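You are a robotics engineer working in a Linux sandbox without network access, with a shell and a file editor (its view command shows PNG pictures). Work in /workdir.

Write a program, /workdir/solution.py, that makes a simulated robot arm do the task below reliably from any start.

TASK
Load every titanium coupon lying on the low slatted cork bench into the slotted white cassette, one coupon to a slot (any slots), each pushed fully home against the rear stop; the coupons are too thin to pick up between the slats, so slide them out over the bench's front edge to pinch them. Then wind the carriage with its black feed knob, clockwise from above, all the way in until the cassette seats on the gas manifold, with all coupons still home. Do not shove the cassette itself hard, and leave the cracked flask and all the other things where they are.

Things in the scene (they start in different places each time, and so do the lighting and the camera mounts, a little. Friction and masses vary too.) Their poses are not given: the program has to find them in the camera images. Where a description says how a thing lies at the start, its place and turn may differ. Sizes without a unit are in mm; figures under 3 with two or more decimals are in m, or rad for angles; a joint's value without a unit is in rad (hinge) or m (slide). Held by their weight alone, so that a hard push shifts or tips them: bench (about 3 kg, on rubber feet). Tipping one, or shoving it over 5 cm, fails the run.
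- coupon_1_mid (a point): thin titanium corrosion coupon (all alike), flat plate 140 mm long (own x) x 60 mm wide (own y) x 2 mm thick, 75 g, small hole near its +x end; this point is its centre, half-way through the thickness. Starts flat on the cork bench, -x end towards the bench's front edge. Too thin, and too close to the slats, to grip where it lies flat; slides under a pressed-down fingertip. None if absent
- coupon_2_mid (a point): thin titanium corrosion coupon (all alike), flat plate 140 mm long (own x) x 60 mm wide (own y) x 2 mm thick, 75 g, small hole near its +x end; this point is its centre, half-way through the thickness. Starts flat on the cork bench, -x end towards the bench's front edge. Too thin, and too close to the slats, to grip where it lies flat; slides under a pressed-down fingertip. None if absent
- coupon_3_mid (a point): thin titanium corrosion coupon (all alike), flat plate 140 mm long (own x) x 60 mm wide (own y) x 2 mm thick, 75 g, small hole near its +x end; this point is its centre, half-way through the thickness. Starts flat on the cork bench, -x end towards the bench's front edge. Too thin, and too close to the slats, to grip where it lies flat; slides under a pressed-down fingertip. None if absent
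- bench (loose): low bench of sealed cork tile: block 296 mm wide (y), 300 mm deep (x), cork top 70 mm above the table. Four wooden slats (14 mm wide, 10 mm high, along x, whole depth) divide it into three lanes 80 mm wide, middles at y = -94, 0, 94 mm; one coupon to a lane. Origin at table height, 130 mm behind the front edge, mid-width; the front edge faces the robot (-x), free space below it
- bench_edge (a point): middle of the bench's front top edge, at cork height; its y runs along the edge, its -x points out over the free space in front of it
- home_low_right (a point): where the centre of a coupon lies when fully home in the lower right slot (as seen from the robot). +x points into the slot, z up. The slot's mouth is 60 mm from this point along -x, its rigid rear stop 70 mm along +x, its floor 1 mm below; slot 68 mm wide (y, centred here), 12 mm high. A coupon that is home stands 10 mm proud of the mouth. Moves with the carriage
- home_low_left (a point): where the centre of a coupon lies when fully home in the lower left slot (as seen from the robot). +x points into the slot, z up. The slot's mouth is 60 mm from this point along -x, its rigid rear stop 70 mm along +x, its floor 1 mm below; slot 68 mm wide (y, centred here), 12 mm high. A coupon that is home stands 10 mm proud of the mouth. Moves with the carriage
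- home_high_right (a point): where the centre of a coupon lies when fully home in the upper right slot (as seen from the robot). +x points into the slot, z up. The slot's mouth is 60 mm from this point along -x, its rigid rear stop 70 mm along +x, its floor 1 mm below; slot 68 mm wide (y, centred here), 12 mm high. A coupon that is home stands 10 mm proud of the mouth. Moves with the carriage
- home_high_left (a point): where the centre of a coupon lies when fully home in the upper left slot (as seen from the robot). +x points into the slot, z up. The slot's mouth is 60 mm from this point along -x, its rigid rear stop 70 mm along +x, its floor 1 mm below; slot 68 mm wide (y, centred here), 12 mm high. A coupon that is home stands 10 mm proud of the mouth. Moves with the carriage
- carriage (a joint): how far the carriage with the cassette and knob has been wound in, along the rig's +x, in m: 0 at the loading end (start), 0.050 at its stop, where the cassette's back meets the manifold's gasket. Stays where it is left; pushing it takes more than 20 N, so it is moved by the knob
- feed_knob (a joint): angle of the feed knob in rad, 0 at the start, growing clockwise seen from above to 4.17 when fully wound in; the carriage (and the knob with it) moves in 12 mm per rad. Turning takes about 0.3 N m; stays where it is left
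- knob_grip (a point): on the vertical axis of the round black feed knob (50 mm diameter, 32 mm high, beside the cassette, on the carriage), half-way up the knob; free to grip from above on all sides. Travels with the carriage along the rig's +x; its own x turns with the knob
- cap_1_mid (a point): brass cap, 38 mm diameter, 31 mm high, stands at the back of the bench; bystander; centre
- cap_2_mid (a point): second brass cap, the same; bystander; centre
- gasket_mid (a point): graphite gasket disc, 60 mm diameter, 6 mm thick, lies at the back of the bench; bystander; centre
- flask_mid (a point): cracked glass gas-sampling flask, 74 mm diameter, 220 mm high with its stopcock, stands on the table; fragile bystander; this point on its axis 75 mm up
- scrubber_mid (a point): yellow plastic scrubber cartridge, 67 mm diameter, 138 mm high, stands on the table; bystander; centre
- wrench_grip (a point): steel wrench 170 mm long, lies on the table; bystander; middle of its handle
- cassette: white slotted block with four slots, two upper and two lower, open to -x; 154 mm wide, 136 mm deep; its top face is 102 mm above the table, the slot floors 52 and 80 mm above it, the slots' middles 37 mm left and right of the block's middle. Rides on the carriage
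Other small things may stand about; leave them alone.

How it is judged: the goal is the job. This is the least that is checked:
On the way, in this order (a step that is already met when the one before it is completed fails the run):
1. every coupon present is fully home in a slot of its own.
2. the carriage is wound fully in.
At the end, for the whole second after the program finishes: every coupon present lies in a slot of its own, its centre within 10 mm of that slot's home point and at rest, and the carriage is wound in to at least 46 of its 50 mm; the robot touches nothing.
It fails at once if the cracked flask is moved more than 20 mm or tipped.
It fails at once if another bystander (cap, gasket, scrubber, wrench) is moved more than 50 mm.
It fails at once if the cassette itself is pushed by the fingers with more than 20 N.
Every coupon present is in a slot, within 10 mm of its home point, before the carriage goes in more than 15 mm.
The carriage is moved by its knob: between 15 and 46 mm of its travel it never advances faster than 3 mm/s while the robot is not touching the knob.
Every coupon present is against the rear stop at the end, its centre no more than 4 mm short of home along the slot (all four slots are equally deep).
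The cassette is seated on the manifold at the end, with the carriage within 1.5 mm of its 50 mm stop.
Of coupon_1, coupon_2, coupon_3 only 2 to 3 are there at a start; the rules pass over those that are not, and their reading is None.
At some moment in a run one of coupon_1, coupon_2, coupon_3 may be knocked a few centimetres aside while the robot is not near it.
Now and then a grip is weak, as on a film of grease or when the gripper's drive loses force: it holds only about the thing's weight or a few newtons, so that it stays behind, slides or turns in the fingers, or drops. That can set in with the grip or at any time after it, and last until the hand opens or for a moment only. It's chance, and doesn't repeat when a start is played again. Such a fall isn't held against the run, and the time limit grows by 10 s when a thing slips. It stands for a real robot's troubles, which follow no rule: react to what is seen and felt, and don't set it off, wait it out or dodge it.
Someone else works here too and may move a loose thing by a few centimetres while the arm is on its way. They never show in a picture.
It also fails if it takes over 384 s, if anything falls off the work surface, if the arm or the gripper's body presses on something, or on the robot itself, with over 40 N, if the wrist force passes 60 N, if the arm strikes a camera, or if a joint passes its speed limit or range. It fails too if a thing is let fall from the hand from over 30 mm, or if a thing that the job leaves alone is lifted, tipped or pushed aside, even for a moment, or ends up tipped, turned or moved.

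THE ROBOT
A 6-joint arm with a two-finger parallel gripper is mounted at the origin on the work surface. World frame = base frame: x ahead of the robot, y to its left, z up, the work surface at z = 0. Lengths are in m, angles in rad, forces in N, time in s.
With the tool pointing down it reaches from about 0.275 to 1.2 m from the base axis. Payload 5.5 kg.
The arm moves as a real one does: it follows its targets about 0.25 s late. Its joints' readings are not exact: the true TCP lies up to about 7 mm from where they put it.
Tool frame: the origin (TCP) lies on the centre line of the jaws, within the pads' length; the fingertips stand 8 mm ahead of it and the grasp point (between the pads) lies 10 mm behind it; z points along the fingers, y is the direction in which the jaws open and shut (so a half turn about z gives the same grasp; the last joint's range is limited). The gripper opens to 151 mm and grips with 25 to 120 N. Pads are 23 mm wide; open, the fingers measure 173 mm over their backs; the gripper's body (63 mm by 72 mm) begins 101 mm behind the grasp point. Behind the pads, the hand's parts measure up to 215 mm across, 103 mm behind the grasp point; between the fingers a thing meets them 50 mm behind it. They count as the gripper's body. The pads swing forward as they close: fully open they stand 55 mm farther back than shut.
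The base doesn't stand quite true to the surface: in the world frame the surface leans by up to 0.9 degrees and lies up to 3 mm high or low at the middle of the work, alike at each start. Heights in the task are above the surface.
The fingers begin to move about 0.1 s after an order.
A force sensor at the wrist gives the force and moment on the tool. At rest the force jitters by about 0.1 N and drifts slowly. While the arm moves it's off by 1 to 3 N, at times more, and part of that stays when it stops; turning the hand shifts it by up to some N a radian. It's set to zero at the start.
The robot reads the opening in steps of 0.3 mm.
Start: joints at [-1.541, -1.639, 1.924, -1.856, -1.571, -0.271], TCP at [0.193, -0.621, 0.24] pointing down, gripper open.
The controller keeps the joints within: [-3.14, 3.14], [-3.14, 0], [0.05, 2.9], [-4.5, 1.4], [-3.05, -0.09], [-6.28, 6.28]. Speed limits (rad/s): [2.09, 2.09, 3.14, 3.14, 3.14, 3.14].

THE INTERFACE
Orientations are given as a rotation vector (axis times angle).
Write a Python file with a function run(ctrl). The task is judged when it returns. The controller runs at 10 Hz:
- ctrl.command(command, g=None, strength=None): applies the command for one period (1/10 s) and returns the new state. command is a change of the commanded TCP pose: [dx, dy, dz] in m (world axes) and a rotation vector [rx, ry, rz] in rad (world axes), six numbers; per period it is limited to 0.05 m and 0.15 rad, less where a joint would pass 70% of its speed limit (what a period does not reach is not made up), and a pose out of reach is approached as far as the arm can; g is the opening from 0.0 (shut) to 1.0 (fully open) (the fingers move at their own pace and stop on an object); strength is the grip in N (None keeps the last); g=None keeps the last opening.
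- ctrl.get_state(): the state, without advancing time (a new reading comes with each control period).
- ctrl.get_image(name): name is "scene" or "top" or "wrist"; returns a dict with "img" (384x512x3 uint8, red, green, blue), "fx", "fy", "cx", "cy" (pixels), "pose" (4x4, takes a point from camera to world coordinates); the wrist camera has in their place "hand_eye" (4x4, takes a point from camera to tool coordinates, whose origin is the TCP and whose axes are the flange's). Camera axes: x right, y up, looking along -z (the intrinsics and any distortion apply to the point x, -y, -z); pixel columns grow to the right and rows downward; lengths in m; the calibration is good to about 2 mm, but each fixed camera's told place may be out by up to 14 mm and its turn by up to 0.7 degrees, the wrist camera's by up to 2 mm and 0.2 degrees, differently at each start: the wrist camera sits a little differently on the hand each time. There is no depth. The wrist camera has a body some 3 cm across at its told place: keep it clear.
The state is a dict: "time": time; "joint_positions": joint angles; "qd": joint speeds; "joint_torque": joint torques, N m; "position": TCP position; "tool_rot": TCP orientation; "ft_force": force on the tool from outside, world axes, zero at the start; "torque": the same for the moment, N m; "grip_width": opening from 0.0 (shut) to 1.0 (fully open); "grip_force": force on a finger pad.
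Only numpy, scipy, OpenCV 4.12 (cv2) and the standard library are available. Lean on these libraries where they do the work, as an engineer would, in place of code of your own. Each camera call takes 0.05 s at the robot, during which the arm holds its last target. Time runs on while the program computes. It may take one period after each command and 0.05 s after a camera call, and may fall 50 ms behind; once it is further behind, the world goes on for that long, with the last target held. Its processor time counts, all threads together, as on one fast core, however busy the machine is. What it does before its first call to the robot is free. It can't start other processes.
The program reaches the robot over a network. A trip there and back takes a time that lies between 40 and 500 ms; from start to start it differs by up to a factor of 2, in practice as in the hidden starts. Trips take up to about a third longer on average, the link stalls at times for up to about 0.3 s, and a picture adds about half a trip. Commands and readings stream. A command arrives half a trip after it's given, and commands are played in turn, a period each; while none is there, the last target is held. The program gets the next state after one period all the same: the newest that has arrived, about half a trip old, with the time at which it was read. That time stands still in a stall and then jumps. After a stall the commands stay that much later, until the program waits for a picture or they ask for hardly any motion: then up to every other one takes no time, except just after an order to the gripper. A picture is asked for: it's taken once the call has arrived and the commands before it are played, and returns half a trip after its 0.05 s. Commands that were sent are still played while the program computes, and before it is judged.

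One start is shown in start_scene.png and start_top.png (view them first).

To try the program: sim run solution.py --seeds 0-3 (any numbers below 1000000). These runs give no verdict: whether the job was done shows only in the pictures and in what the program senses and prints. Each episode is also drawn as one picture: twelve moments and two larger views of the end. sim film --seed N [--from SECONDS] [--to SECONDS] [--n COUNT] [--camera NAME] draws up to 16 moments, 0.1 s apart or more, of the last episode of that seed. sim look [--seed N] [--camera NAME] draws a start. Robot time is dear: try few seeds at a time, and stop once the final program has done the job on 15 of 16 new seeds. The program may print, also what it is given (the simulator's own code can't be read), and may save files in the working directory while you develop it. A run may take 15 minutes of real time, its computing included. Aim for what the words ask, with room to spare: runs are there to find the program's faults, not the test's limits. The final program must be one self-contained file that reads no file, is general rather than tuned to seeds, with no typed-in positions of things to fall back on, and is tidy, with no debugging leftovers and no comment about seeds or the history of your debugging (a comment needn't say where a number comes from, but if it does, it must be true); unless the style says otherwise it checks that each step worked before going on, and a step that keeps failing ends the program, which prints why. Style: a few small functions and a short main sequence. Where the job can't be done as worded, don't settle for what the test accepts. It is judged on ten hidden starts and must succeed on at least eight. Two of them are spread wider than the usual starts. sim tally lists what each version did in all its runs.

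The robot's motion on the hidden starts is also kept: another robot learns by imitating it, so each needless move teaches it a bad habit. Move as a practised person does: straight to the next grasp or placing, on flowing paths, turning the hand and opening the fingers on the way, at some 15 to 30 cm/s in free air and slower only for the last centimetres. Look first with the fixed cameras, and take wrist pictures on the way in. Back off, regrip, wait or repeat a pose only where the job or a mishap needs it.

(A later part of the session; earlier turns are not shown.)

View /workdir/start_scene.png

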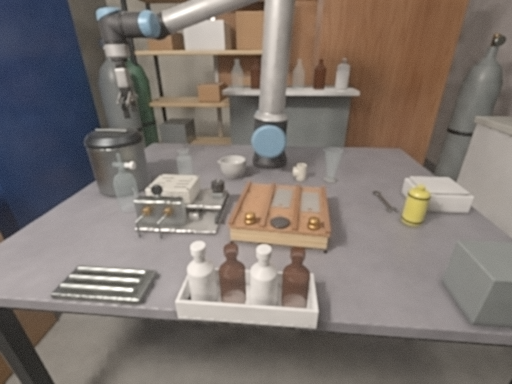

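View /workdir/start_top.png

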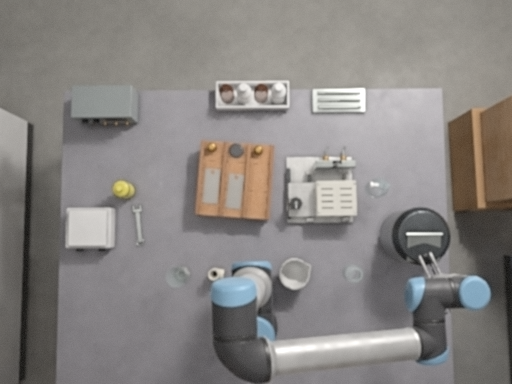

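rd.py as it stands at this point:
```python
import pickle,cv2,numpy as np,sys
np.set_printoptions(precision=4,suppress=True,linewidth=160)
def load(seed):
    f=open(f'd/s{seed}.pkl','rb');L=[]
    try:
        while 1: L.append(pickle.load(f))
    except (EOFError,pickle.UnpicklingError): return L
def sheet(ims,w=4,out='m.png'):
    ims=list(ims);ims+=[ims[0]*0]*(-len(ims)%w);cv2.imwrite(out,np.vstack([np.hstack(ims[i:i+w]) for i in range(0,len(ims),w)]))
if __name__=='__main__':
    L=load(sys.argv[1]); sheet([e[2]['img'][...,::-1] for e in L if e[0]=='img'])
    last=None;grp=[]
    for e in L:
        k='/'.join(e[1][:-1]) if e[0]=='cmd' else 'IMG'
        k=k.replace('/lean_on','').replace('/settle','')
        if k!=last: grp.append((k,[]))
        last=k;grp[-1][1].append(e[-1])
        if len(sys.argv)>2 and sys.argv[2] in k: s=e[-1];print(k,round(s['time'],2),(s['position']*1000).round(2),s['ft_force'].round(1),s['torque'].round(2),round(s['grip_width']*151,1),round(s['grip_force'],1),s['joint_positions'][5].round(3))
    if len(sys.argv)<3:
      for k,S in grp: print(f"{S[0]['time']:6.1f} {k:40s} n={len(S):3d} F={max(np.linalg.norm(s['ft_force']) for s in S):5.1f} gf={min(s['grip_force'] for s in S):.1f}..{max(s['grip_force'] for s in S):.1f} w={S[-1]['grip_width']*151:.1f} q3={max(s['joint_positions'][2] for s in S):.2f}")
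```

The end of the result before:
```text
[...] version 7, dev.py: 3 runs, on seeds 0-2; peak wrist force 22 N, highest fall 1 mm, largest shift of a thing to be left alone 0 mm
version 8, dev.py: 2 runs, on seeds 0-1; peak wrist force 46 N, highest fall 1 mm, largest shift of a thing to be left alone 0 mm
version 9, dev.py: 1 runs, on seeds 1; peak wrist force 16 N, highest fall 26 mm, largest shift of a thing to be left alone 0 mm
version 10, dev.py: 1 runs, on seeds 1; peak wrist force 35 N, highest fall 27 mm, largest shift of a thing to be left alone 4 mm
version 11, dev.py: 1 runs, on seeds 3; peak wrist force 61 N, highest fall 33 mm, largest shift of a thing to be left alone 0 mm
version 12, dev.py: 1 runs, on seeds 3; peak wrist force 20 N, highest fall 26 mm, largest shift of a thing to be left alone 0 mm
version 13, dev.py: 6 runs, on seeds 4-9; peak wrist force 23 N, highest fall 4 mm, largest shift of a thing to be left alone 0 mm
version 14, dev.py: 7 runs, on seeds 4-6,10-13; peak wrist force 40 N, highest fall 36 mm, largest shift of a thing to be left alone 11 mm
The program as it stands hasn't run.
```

```bash
cd /workdir && sed -n 330,445p solution.py
```

```bash
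cd /workdir && cat last.txt | grep -vE "^\s*(spot|bench|coupon )" | head -90; python3 rd.py 4 | tail -40; python3 rd.py 4 push_home | tail -90
```

```text


class Arm:
    def __init__(self, ctrl):
        self.ctrl, self.state = ctrl, ctrl.get_state()
        yaw = Rotation.from_rotvec(self.state["tool_rot"]).as_euler("ZYX")[0]
        self.target = np.r_[self.state["position"], yaw, 0]
        self.exit = []             # legs that take the hand clear, flown as the start of the next glide
        self.trim = np.zeros(2)    # the wrist camera's error along the hand's x and y, learnt on the way
        self.trimmed = False

    @property
    def pose(self):
        return np.r_[self.state["position"], self.target[3:]]

    @property
    def gap(self):
        return self.state["grip_width"] * FULL_GAP

    @property
    def has_coupon(self):
        return abs(self.gap - HELD_GAP) < 0.006

    def corrected(self, seen):
        """Where a thing just seen by the wrist camera really is."""
        return seen + shifted(self.target, *self.trim) - self.target

    def step(self, pose, gap=None, strength=None):
        pose = self.target + (pose - self.target) / max(1, np.linalg.norm((pose - self.target)[:3]) / MAX_STEP)
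        turn = (tool_rotation(pose) * tool_rotation(self.target).inv()).as_rotvec()
        opening = None if gap is None else gap / FULL_GAP
        self.state = self.ctrl.command(np.r_[pose[:3] - self.target[:3], turn], opening, strength)
        self.target = pose

    def glide(self, *legs, until=lambda: False):
        """Flow through legs of (pose, speed) or (pose, speed, gap); False if cut short by until()."""
        legs, self.exit = self.exit + list(legs), []
        poses, times = [self.target], [0.0]
        for pose, speed, *_ in legs:
            change = np.abs(pose - poses[-1])
            times.append(times[-1] + max(np.linalg.norm(change[:3]) / speed, change[3:].max() / TURN_RATE, 0.01))
            poses.append(pose)
        for t in np.arange(PERIOD, times[-1] + 3 * PERIOD, PERIOD):
            window = t - PERIOD * np.linspace(0, 2, 5)
            gaps = [leg[2] for leg, start in zip(legs, times) if len(leg) > 2 and start < t - PERIOD / 2]
            self.step(np.array([np.interp(window, times, c).mean() for c in np.transpose(poses)]),
                      gaps[-1] if gaps else None)
            if until():
                self.step(self.pose)
                return False
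        return True

    def settle(self, within):
        for _ in range(25):
            if np.linalg.norm(self.state["position"] - self.target[:3]) < within:
                return
            self.step(self.target)
        raise Failed("the arm does not reach its target")

    def lean_on(self, pose, direction, lead):
        """Step to the pose, but along direction only to just beyond where the hand is.

        The arm is a stiff spring, so the lead bounds the force however late the link is.
        """
        along = (self.state["position"] - pose[:3]) @ direction + lead
        self.step(pose + along * np.r_[direction, 0, 0])

    def feel(self, direction, reach, lead=0.0012):
        """Creep on from the target until the pads touch; how far on that was, or None."""
        start = self.target
        for _ in range(150):
            gone = (self.state["position"] - start[:3]) @ direction
            if self.state["grip_force"] > 1:
                return gone
            if gone > reach:
                break
            if gone < -lead:
                self.step(start)
            else:
                self.lean_on(start, direction, lead)
        return None

    def set_fingers(self, gap, strength=FIRM):
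        """Move the fingers, waiting until they arrive or stop on something."""
        for _ in range(15):
            self.step(self.target, gap, strength)
            if abs(self.gap - gap) < 0.006 or (gap == 0 and self.state["grip_force"] > 10):
                return

    def picture(self):
        shot = self.ctrl.get_image("wrist")
        self.state = self.ctrl.get_state()
        tool = np.eye(4)
        tool[:3, :3], tool[:3, 3] = tool_rotation(self.target).as_matrix(), self.state["position"]
        view, half = View(shot, tool @ shot["hand_eye"]), self.gap / 2
        pad = [(0.0125, y, z) for y in (half, half + 0.012) for z in (-tip_reach(self.gap), 0.04)]
        links = [(0.018, half + 0.003, 0.035), (0.018, half + 0.033, 0.035), (0.018, 0, 0.14), (0.018, 0.048, 0.14)]
        for part in np.array(pad), np.array(links):
            for side in 1, -1:
                view = view.masked(place(self.pose, np.vstack([part * [1, side, 1], part * [-1, side, 1]])))
        return view

    def look(self, pose, gap):
        self.glide((pose, FAST, gap))
        self.settle(0.006)
        return self.picture()

    def search(self, pose, gap, find, name):
        """Look from the pose, or failing that from nearby, until find(view) gives something."""
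        for aside in (0, 0, 0), (0.02, 0.04, 0.03), (0, -0.04, 0.06):
            view = self.look(shifted(pose, *aside), gap)
            found = find(view)
            if found is not None:
                return view, found
        raise Failed(f"the wrist camera does not see the {name}")
```

```text
seed 10: ran (84.38 s, 0.63 s of it while the program computed)
  peaks (forces smoothed over 0.04 s; joint_speed as a share of its limit): {'wrist_N': 15.51, 'joint_speed': 0.36}; upsets: ['coupon_2 knocked at 17.9 s']
  printed:
    LOG d/log_e23e6d80.pkl
    cassette [0.5624 0.198  0.1076 0.5364 0.    ] 0.96875
    touch 0.001295032185173517
    held [ 0.0317  0.0011  0.0069 -0.0133  0.0098] 0.9692307692307692 42.374513988615945
    held [ 0.0323  0.0011  0.0062 -0.0107 -0.0064] 0.9242424242424242 42.38418357213959
    held [ 0.0315  0.001   0.0062 -0.0106  0.0118] 0.9743589743589743 42.383164908969775
    push 0.004807901053910891 0.0035
    touch -0.0017538686326097896
    held [0.0298 0.0015 0.0065 0.001  0.0125] 0.9692307692307692 42.39324912428856
    held [ 0.0296  0.0016  0.0055 -0.0009  0.0138] 0.9846153846153847 42.39792689681053
    held [0.0288 0.0015 0.0055 0.0015 0.0233] 1.0 42.40227296948433
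    push 0.0018754398965341226 0.0022
    touch -0.0012975103934937393
    held [ 0.03    0.0015  0.0074 -0.0002  0.0172] 1.0 42.41081848740578
    held [0.0306 0.0015 0.0067 0.0012 0.0033] 0.8923076923076924 42.417204827070236
    held [ 0.0304  0.0015  0.0071 -0.0031  0.0076] 0.9743589743589743 42.419328689575195
    push 0.002414954538779975 0.0022
    cassette [0.562  0.1976 0.1071 0.5321 0.    ] 0.9940476190476191
    knob [-0.0176  0.1607  0.    ] 0.625
    proud (np.float64(0.037), 0.08) 5.99963 0.01
    proud (np.float64(-0.037), 0.08) 5.138463 0.01
    proud (0.037, 0.052) 5.6714573 0.011
    turned 4.259230342472576 True
    cassette [0.6093 0.2196 0.1072 0.5325 0.    ] 0.990990990990991
    travel 0.05090879415560003
    proud (np.float64(0.037), 0.08) 5.481166 0.01
    proud (np.float64(-0.037), 0.08) -0.0 0.0
    proud (0.037, 0.052) 5.198538 0.0105
    done: 3 coupons home, carriage wound in
seed 11: ran (68.57 s, 0.65 s of it while the program computed)
  peaks (forces smoothed over 0.04 s; joint_speed as a share of its limit): {'wrist_N': 19.28, 'joint_speed': 0.4}; upsets: ['coupon_3 knocked at 25.7 s']
  printed:
    LOG d/log_3283d1f4.pkl
    cassette [0.5179 0.2253 0.1087 0.1769 0.    ] 0.8685446009389671
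    touch 0.000607991226108745
    held [ 0.0319 -0.0009  0.0045 -0.0029 -0.0492] 0.9855072463768116 45.50463468636735
    held [ 0.0327 -0.0007  0.0035  0.0018 -0.0789] 0.9710144927536232 45.50451972267183
    held [ 0.0319 -0.0007  0.003  -0.0012 -0.0627] 0.8604651162790697 45.50691242598987
    push 0.005595163273095463 0.0035
    touch -0.0009020746827896747
    held [ 0.0302 -0.0006  0.0083 -0.0018  0.0121] 0.9846153846153847 42.373053431510925
    held [ 0.0301 -0.0007  0.0071  0.0016  0.0051] 0.9242424242424242 42.380313724279404
    held [ 0.0302 -0.0006  0.0073 -0.0006  0.0014] 0.9 42.38296955823898
    push 0.00225774716235646 0.0022
    cassette [0.5178 0.225  0.1084 0.1757 0.    ] 0.9940476190476191
    knob [-0.0173  0.1602  0.    ] 0.578125
    proud (np.float64(0.037), 0.08) 4.264549 0.01
    proud (np.float64(-0.037), 0.08) 4.032267 0.0085
    turned 4.260117043199997 True
    cassette [0.5721 0.233  0.1087 0.1746 0.    ] 0.990909090909091
    travel 0.051117363775229206
    proud (np.float64(0.037), 0.08) 3.4152975 0.009000000000000001
    proud (np.float64(-0.037), 0.08) 3.4353917 0.0085
    done: 2 coupons home, carriage wound in
seed 12: ran (66.12 s, 0.64 s of it while the program computed)
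  peaks (forces smoothed over 0.04 s; joint_speed as a share of its limit): {'wrist_N': 16.73, 'joint_speed': 0.37}; upsets: ['coupon_1 knocked at 16.7 s']
  printed:
    LOG d/log_63a32ca7.pkl
    cassette [ 0.5317 -0.2615  0.1078  0.0543  0.    ] 0.9765625
    touch 0.0010532776552735906
    held [ 0.0317  0.0004  0.0056 -0.0024 -0.0338] 0.9846153846153847 43.78800413188401
    held [ 0.0322  0.0004  0.0048  0.0034 -0.0559] 0.9402985074626866 43.78622049685873
    held [ 0.0318  0.0005  0.0047  0.0021 -0.0469] 0.9743589743589743 43.78767016439269
    push 0.002470955726732996 0.0035
    touch -0.0008568591827806255
    held [ 0.0322  0.0002  0.0092 -0.004   0.0124] 0.9692307692307692 42.41565093398094
    held [ 0.0326  0.0003  0.0086 -0.0033 -0.0071] 0.9846153846153847 42.4248044192791
    held [ 0.0322  0.0004  0.0086 -0.0039  0.0021] 1.0 42.42801636457443
    push 0.0020095948326411834 0.0022
    cassette [ 0.5308 -0.2616  0.1075  0.0531  0.    ] 0.9464285714285714
    knob [-0.0174  0.1609  0.    ] 0.609375
    proud (np.float64(-0.037), 0.08) 0.12695944 0.0565
    proud (np.float64(0.037), 0.08) 0.20796555 0.0545
    turned 4.261925549914537 True
    cassette [ 0.5817 -0.2615  0.1071  0.0519  0.    ] 0.9866666666666667
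    travel 0.05183986085317956
    proud (np.float64(-0.037), 0.08) -0.0 0.0
    proud (np.float64(0.037), 0.08) 1.3106452 0.0095
    done: 2 coupons home, carriage wound in
seed 13: ran (71.38 s, 0.69 s of it while the program computed)
  peaks (forces smoothed over 0.04 s; joint_speed as a share of its limit): {'wrist_N': 17.86, 'joint_speed': 0.36}; upsets: ['coupon_1 knocked at 67.8 s']
  printed:
    LOG d/log_3d50ae9d.pkl
    cassette [ 0.6399 -0.2765  0.1065  0.2292  0.    ] 0.9227642276422764
    touch 0.00031092248059789995
    held [ 0.0315 -0.0007  0.0091  0.0078  0.0119] 0.9104477611940298 42.38290444132872
    held [ 0.0317 -0.0007  0.0078  0.0094 -0.0032] 0.9552238805970149 42.39070588897448
  68.0 take_from_lane/pinch_and_lift            n=  2 F=  1.7 gf=42.4..42.4 w=57.8 q3=2.38
  68.5 IMG                                      n=  1 F=  0.7 gf=42.4..42.4 w=57.8 q3=2.36
  68.5 carry/glide                              n= 22 F=  3.1 gf=42.4..42.4 w=57.8 q3=2.47
  71.1 IMG                                      n=  1 F=  0.7 gf=42.4..42.4 w=57.8 q3=2.41
  71.2 insert/glide                             n= 14 F=  1.8 gf=41.6..46.9 w=57.6 q3=2.49
  72.9 IMG                                      n=  1 F= 25.1 gf=46.6..46.6 w=57.6 q3=2.47
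  73.0 insert/glide                             n=  2 F= 24.3 gf=46.6..46.6 w=57.6 q3=2.47
  73.2 lay_down                                 n=  1 F= 25.1 gf=46.6..46.6 w=57.6 q3=2.47
  73.3 lay_down/glide                           n= 53 F= 21.2 gf=46.3..46.6 w=57.6 q3=2.53
  78.6 lay_down                                 n=  5 F=  3.3 gf=46.3..46.4 w=57.6 q3=2.55
  79.1 lay_down/set_fingers                     n=  4 F=  3.3 gf=0.0..46.4 w=65.1 q3=2.55
  79.4 take_from_table/seek_on_table/look/glide n= 23 F=  2.7 gf=0.0..0.0 w=70.1 q3=2.55
  81.8 take_from_table/seek_on_table/look       n=  4 F=  1.2 gf=0.0..0.0 w=70.1 q3=2.10
  82.4 IMG                                      n=  1 F=  1.0 gf=0.0..0.0 w=70.1 q3=2.05
  82.5 take_from_table/seek_on_table/look/glide n= 17 F=  3.1 gf=0.0..0.0 w=70.1 q3=2.31
  84.2 take_from_table/seek_on_table/look       n=  4 F=  1.7 gf=0.0..0.0 w=70.1 q3=2.36
  84.9 IMG                                      n=  1 F=  0.9 gf=0.0..0.0 w=70.1 q3=2.37
  85.0 take_from_table/glide                    n= 17 F=  1.8 gf=0.0..0.0 w=70.1 q3=2.52
  86.7 take_from_table/feel                     n= 38 F=  3.8 gf=0.0..2.0 w=70.1 q3=2.54
  90.5 take_from_table                          n=  7 F= 18.1 gf=0.0..8.4 w=70.1 q3=2.54
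  91.2 take_from_table/pinch_and_lift/set_fingers n=  5 F=  5.2 gf=0.0..25.4 w=58.1 q3=2.54
  91.7 take_from_table/pinch_and_lift/glide     n=  5 F=  5.2 gf=25.4..26.6 w=58.1 q3=2.54
  92.2 take_from_table/pinch_and_lift           n=  2 F=  2.3 gf=26.6..26.6 w=58.1 q3=2.53
  92.6 IMG                                      n=  1 F=  0.7 gf=26.6..26.6 w=58.1 q3=2.51
  92.7 carry/glide                              n= 23 F=  3.4 gf=26.6..26.7 w=58.1 q3=2.51
  95.2 IMG                                      n=  1 F=  1.3 gf=26.7..26.7 w=58.1 q3=2.42
  95.4 insert/glide                             n= 14 F=  2.4 gf=26.7..26.7 w=58.1 q3=2.46
  97.0 IMG                                      n=  1 F=  1.2 gf=26.7..26.7 w=58.1 q3=2.44
  97.1 insert/glide                             n=  9 F=  1.6 gf=26.7..26.7 w=58.1 q3=2.44
  98.0 insert                                   n=  3 F=  1.6 gf=26.7..26.7 w=58.1 q3=2.38
  98.3 insert/set_fingers                       n=  4 F=  1.4 gf=0.0..44.2 w=69.8 q3=2.36
  98.7 push_home/glide                          n=  6 F=  3.8 gf=0.0..0.0 w=70.1 q3=2.39
  99.3 push_home                                n=  3 F=  0.8 gf=0.0..0.0 w=70.1 q3=2.52
  99.6 push_home/glide                          n= 10 F= 40.5 gf=0.0..19.2 w=0.0 q3=2.54
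 100.6 push_home/set_fingers                    n=  9 F= 39.6 gf=0.0..18.6 w=69.8 q3=2.51
 101.5 push_home/glide                          n=  5 F=  1.5 gf=0.0..0.0 w=70.1 q3=2.52
 102.0 push_home                                n=  4 F=  1.9 gf=0.0..0.0 w=70.1 q3=2.57
 102.4 push_home/glide                          n= 15 F=  1.2 gf=0.0..0.1 w=0.0 q3=2.57
 103.9 push_home/feel                           n= 50 F=  1.2 gf=0.1..0.1 w=-0.0 q3=2.48
 108.9 glide                                    n=  3 F=  0.6 gf=0.1..0.1 w=-0.0 q3=2.45
push_home/glide 99.9 [386.   202.11  85.45] [ 0.5 -0.1  0. ] [-0.07  0.46  0.01] 60.9 0.0 -0.13
push_home/glide 99.99 [386.8  202.28  85.4 ] [ 0.4 -0.4 -0.1] [-0.07  0.47  0.01] 46.4 0.0 -0.129
push_home/glide 100.07 [388.4  202.56  85.4 ] [ 0.6 -0.5  0.4] [-0.08  0.48  0.01] 34.4 0.0 -0.129
push_home/glide 100.2 [393.56 203.5   85.43] [-0.1  0.9  0.1] [-0.06  0.49  0.01] 12.9 0.0 -0.127
push_home/glide 100.29 [398.79 204.45  85.46] [ 0.2 -0.2 -0.7] [-0.08  0.49  0.  ] 0.3 0.0 -0.125
push_home/glide 100.37 [403.42 205.3   85.27] [-30.3  -5.9  26.2] [-2.04 10.92  0.01] 0.0 19.2 -0.123
push_home/glide 100.49 [412.55 207.01  85.13] [-28.9  -6.5  26.4] [-2.11 10.4  -0.02] 0.0 18.8 -0.12
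push_home/set_fingers 100.56 [417.92 207.99  85.12] [-29.5  -6.3  25.8] [-2.15 10.35 -0.03] 0.0 18.6 -0.118
push_home/set_fingers 100.56 [417.92 207.99  85.12] [-29.5  -6.3  25.8] [-2.15 10.35 -0.03] 0.0 18.6 -0.118
push_home/set_fingers 100.8 [428.77 209.92  85.5 ] [1.3 1.4 1. ] [-0.02  0.16 -0.  ] 0.0 0.0 -0.115
push_home/set_fingers 100.88 [424.06 209.08  85.58] [-0.5  0.6  0.8] [-0.07  0.48  0.01] 0.0 0.0 -0.117
push_home/set_fingers 100.97 [418.44 208.09  85.48] [-0.3 -0.5  0.3] [-0.07  0.51  0.01] 10.3 0.0 -0.118
push_home/set_fingers 101.08 [415.16 207.49  85.4 ] [ 0.5 -0.4  0.2] [-0.07  0.48  0.01] 26.3 0.0 -0.119
push_home/set_fingers 101.15 [413.79 207.24  85.38] [ 1.  -0.   0.3] [-0.06  0.46  0.01] 38.3 0.0 -0.12
push_home/set_fingers 101.3 [412.5  207.    85.33] [ 0.8 -0.2  0.2] [-0.06  0.45  0.01] 62.3 0.0 -0.12
push_home/set_fingers 101.39 [412.19 206.94  85.31] [ 0.8 -0.1  0.1] [-0.07  0.44  0.01] 69.8 0.0 -0.12
push_home/glide 101.48 [412.04 206.91  85.32] [ 0.5 -0.   0.1] [-0.07  0.44  0.  ] 70.1 0.0 -0.12
push_home/glide 101.57 [411.96 206.88  85.3 ] [ 0.3 -0.2  0.1] [-0.07  0.44  0.02] 70.1 0.0 -0.121
push_home/glide 101.66 [411.9  206.88  85.28] [ 0.6 -0.1 -0. ] [-0.06  0.4   0.01] 70.1 0.0 -0.121
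push_home/glide 101.78 [410.42 206.57  85.35] [ 1.4  0.1 -0.6] [-0.05  0.29  0.01] 70.1 0.0 -0.121
push_home/glide 101.88 [404.57 205.45  85.46] [ 0.8  0.8 -0.5] [-0.03  0.25  0.02] 70.1 0.0 -0.123
push_home 101.96 [397.16 204.05  85.63] [ 1.7  0.6 -0.6] [-0.04  0.32  0.02] 70.1 0.0 -0.126
push_home 102.1 [380.43 200.96  85.85] [-0.6 -1.  -0.6] [-0.09  0.52  0.01] 70.1 0.0 -0.132
push_home 102.18 [372.64 199.53  85.76] [-0.   0.5  0.7] [-0.08  0.56  0.01] 70.1 0.0 -0.135
push_home 102.3 [366.02 198.35  85.57] [ 0.  -0.6 -0.4] [-0.08  0.51  0.01] 70.1 0.0 -0.138
push_home/glide 102.38 [363.59 197.92  85.5 ] [ 0.2 -0.4  0.4] [-0.07  0.48  0.01] 70.1 0.0 -0.139
push_home/glide 102.49 [361.95 197.65  85.43] [1.2 0.1 0. ] [-0.08  0.44  0.01] 70.1 0.0 -0.14
push_home/glide 102.6 [361.26 197.49  85.35] [0.6 0.  0.1] [-0.07  0.46  0.01] 70.1 0.0 -0.14
push_home/glide 102.69 [361.4  197.57  85.37] [ 0.7  0.1 -0.2] [-0.07  0.46  0.01] 57.0 0.0 -0.14
push_home/glide 102.8 [362.93 197.83  85.35] [ 0.3 -0.6 -0.4] [-0.08  0.48 -0.  ] 39.7 0.0 -0.139
push_home/glide 102.9 [366.   198.39  85.4 ] [-0.4 -0.6 -0.7] [-0.07  0.49  0.01] 23.7 0.0 -0.138
push_home/glide 102.99 [370.24 199.17  85.43] [ 0.1  0.5 -0.8] [-0.05  0.48 -0.  ] 8.9 0.0 -0.136
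push_home/glide 103.1 [376.99 200.41  85.52] [ 0.3 -0.4  0.3] [-0.08  0.47  0.01] 0.0 0.0 -0.133
push_home/glide 103.2 [384.43 201.79  85.58] [-0.5  0.1  0.5] [-0.07  0.46  0.  ] 0.0 0.0 -0.131
push_home/glide 103.29 [391.88 203.15  85.61] [ 0.1 -0.9 -0. ] [-0.08  0.44  0.  ] 0.0 0.0 -0.128
push_home/glide 103.4 [401.09 204.85  85.65] [ 0.4 -0.2 -0.8] [-0.05  0.43  0.  ] 0.0 0.0 -0.124
push_home/glide 103.47 [406.86 205.92  85.65] [ 1.  -0.1  0.2] [-0.07  0.44  0.01] 0.0 0.0 -0.122
push_home/glide 103.59 [417.68 207.92  85.63] [-0.2  0.6  0.3] [-0.06  0.4   0.01] -0.0 0.0 -0.119
push_home/glide 103.7 [426.44 209.55  85.63] [ 0.6  0.6 -0.1] [-0.06  0.39  0.01] -0.0 0.0 -0.116
push_home/glide 103.79 [432.75 210.73  85.55] [ 1.   0.4 -0.3] [-0.05  0.45  0.  ] 0.0 0.1 -0.114
push_home/feel 103.88 [437.59 211.63  85.51] [ 1.   0.  -0.7] [-0.08  0.48  0.01] 0.0 0.1 -0.113
push_home/feel 103.95 [441.21 212.32  85.47] [ 0.5 -0.9 -0.2] [-0.07  0.49  0.01] 0.0 0.1 -0.111
push_home/feel 104.1 [446.27 213.26  85.43] [ 0.9 -0.3  0. ] [-0.07  0.47  0.01] 0.0 0.1 -0.11
push_home/feel 104.16 [447.43 213.48  85.4 ] [ 0.5 -0.1  0.1] [-0.07  0.49  0.  ] 0.0 0.1 -0.11
push_home/feel 104.27 [448.7  213.72  85.4 ] [ 0.5  0.8 -0.3] [-0.06  0.51  0.  ] 0.0 0.1 -0.109
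push_home/feel 104.38 [449.32 213.85  85.35] [0.3 0.2 0.1] [-0.07  0.52  0.01] 0.0 0.1 -0.109
push_home/feel 104.49 [449.58 213.91  85.34] [0.2 0.1 0.1] [-0.07  0.53  0.  ] 0.0 0.1 -0.109
push_home/feel 104.59 [449.69 213.92  85.33] [0.6 0.3 0.1] [-0.07  0.53  0.01] 0.0 0.1 -0.109
push_home/feel 104.7 [449.76 213.96  85.33] [0.4 0.4 0.1] [-0.07  0.53  0.  ] 0.0 0.1 -0.109
push_home/feel 104.8 [450.01 213.99  85.34] [0.5 0.6 0.1] [-0.08  0.53  0.01] 0.0 0.1 -0.109
push_home/feel 104.89 [450.27 214.04  85.35] [ 0.3  0.3 -0.1] [-0.07  0.52  0.01] 0.0 0.1 -0.109
push_home/feel 104.98 [450.52 214.06  85.35] [ 0.5 -0.1 -0.1] [-0.07  0.52  0.  ] 0.0 0.1 -0.109
push_home/feel 105.08 [450.67 214.1   85.34] [ 0.3  0.4 -0.2] [-0.07  0.52  0.  ] 0.0 0.1 -0.109
push_home/feel 105.19 [450.88 214.15  85.34] [ 0.5  0.5 -0. ] [-0.07  0.52  0.01] 0.0 0.1 -0.109
push_home/feel 105.29 [451.09 214.19  85.36] [ 0.2  0.3 -0.4] [-0.07  0.53  0.01] -0.0 0.1 -0.109
push_home/feel 105.39 [451.3  214.21  85.33] [ 0.3  0.4 -0.1] [-0.07  0.53  0.  ] -0.0 0.1 -0.109
push_home/feel 105.47 [451.5  214.26  85.35] [ 0.3  0.2 -0.2] [-0.07  0.52  0.02] -0.0 0.1 -0.109
push_home/feel 105.57 [451.66 214.29  85.33] [ 0.4  0.7 -0.1] [-0.06  0.53  0.01] 0.0 0.1 -0.108
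push_home/feel 105.68 [451.92 214.33  85.34] [ 0.6  0.2 -0. ] [-0.08  0.52  0.01] 0.0 0.1 -0.108
push_home/feel 105.79 [452.14 214.37  85.34] [ 0.6  0.4 -0.1] [-0.07  0.52  0.01] -0.0 0.1 -0.108
push_home/feel 105.88 [452.31 214.4   85.33] [ 0.6  0.2 -0.1] [-0.08  0.51  0.01] -0.0 0.1 -0.108
push_home/feel 106.0 [452.55 214.47  85.33] [0.3 0.  0.3] [-0.07  0.53  0.01] 0.0 0.1 -0.108
push_home/feel 106.08 [452.7  214.48  85.32] [0.4 0.  0.3] [-0.08  0.53  0.  ] -0.0 0.1 -0.108
push_home/feel 106.2 [452.96 214.52  85.32] [0.5 0.1 0.1] [-0.08  0.53  0.01] -0.0 0.1 -0.108
push_home/feel 106.29 [453.17 214.56  85.34] [0.5 0.1 0.2] [-0.07  0.53  0.01] -0.0 0.1 -0.108
push_home/feel 106.4 [453.37 214.61  85.33] [0.4 0.1 0.2] [-0.07  0.51  0.02] -0.0 0.1 -0.108
push_home/feel 106.46 [453.51 214.62  85.35] [0.5 0.2 0. ] [-0.07  0.52  0.01] -0.0 0.1 -0.108
push_home/feel 106.6 [453.78 214.7   85.33] [ 0.4 -0.   0. ] [-0.08  0.52  0.01] -0.0 0.1 -0.108
push_home/feel 106.7 [453.99 214.72  85.32] [ 0.6  0.  -0.2] [-0.07  0.51  0.01] 0.0 0.1 -0.108
push_home/feel 106.8 [454.2  214.77  85.34] [ 0.5  0.1 -0.2] [-0.07  0.52  0.01] -0.0 0.1 -0.108
push_home/feel 106.9 [454.4  214.79  85.33] [ 0.4  0.1 -0.2] [-0.07  0.52  0.01] -0.0 0.1 -0.108
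push_home/feel 106.99 [454.59 214.83  85.33] [ 0.5  0.3 -0. ] [-0.07  0.52  0.  ] -0.0 0.1 -0.108
push_home/feel 107.08 [454.79 214.88  85.34] [ 0.5  0.3 -0.1] [-0.07  0.53  0.  ] -0.0 0.1 -0.108
push_home/feel 107.18 [455.01 214.91  85.33] [ 0.6  0.2 -0.4] [-0.07  0.52  0.  ] -0.0 0.1 -0.108
push_home/feel 107.28 [455.19 214.95  85.31] [ 0.5  0.5 -0.4] [-0.07  0.52  0.01] -0.0 0.1 -0.108
push_home/feel 107.4 [455.44 215.    85.33] [ 0.4  0.3 -0.2] [-0.06  0.51  0.  ] -0.0 0.1 -0.108
push_home/feel 107.47 [455.59 215.02  85.33] [ 0.5  0.1 -0.3] [-0.07  0.52  0.01] -0.0 0.1 -0.107
push_home/feel 107.59 [455.81 215.05  85.31] [ 0.5  0.4 -0.6] [-0.07  0.52  0.01] -0.0 0.1 -0.107
push_home/feel 107.69 [456.03 215.11  85.34] [ 0.7  0.5 -0.5] [-0.06  0.51  0.  ] -0.0 0.1 -0.107
push_home/feel 107.79 [456.25 215.14  85.33] [ 0.5  0.4 -0.4] [-0.06  0.52  0.02] -0.0 0.1 -0.107
push_home/feel 107.88 [456.41 215.17  85.31] [ 0.5  0.5 -0.4] [-0.06  0.51  0.01] -0.0 0.1 -0.107
push_home/feel 107.97 [456.58 215.21  85.31] [ 0.3  0.2 -0.3] [-0.07  0.52  0.01] -0.0 0.1 -0.107
push_home/feel 108.1 [456.85 215.25  85.33] [ 0.5  0.1 -0.4] [-0.07  0.52  0.01] -0.0 0.1 -0.107
push_home/feel 108.19 [457.04 215.3   85.33] [ 0.4  0.1 -0.6] [-0.07  0.51  0.01] -0.0 0.1 -0.107
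push_home/feel 108.29 [457.24 215.33  85.32] [ 0.4  0.3 -0.6] [-0.07  0.52  0.  ] -0.0 0.1 -0.107
push_home/feel 108.4 [457.44 215.35  85.32] [ 0.4  0.3 -0.4] [-0.07  0.52  0.01] -0.0 0.1 -0.107
push_home/feel 108.5 [457.68 215.39  85.35] [ 0.5  0.1 -0.3] [-0.08  0.51  0.  ] -0.0 0.1 -0.107
push_home/feel 108.55 [457.76 215.43  85.33] [ 0.5  0.2 -0.3] [-0.07  0.51  0.  ] -0.0 0.1 -0.107
push_home/feel 108.55 [457.76 215.43  85.33] [ 0.5  0.2 -0.3] [-0.07  0.51  0.  ] -0.0 0.1 -0.107
push_home/feel 108.77 [458.19 215.5   85.32] [ 0.2 -0.  -0.4] [-0.07  0.52  0.01] -0.0 0.1 -0.107
```

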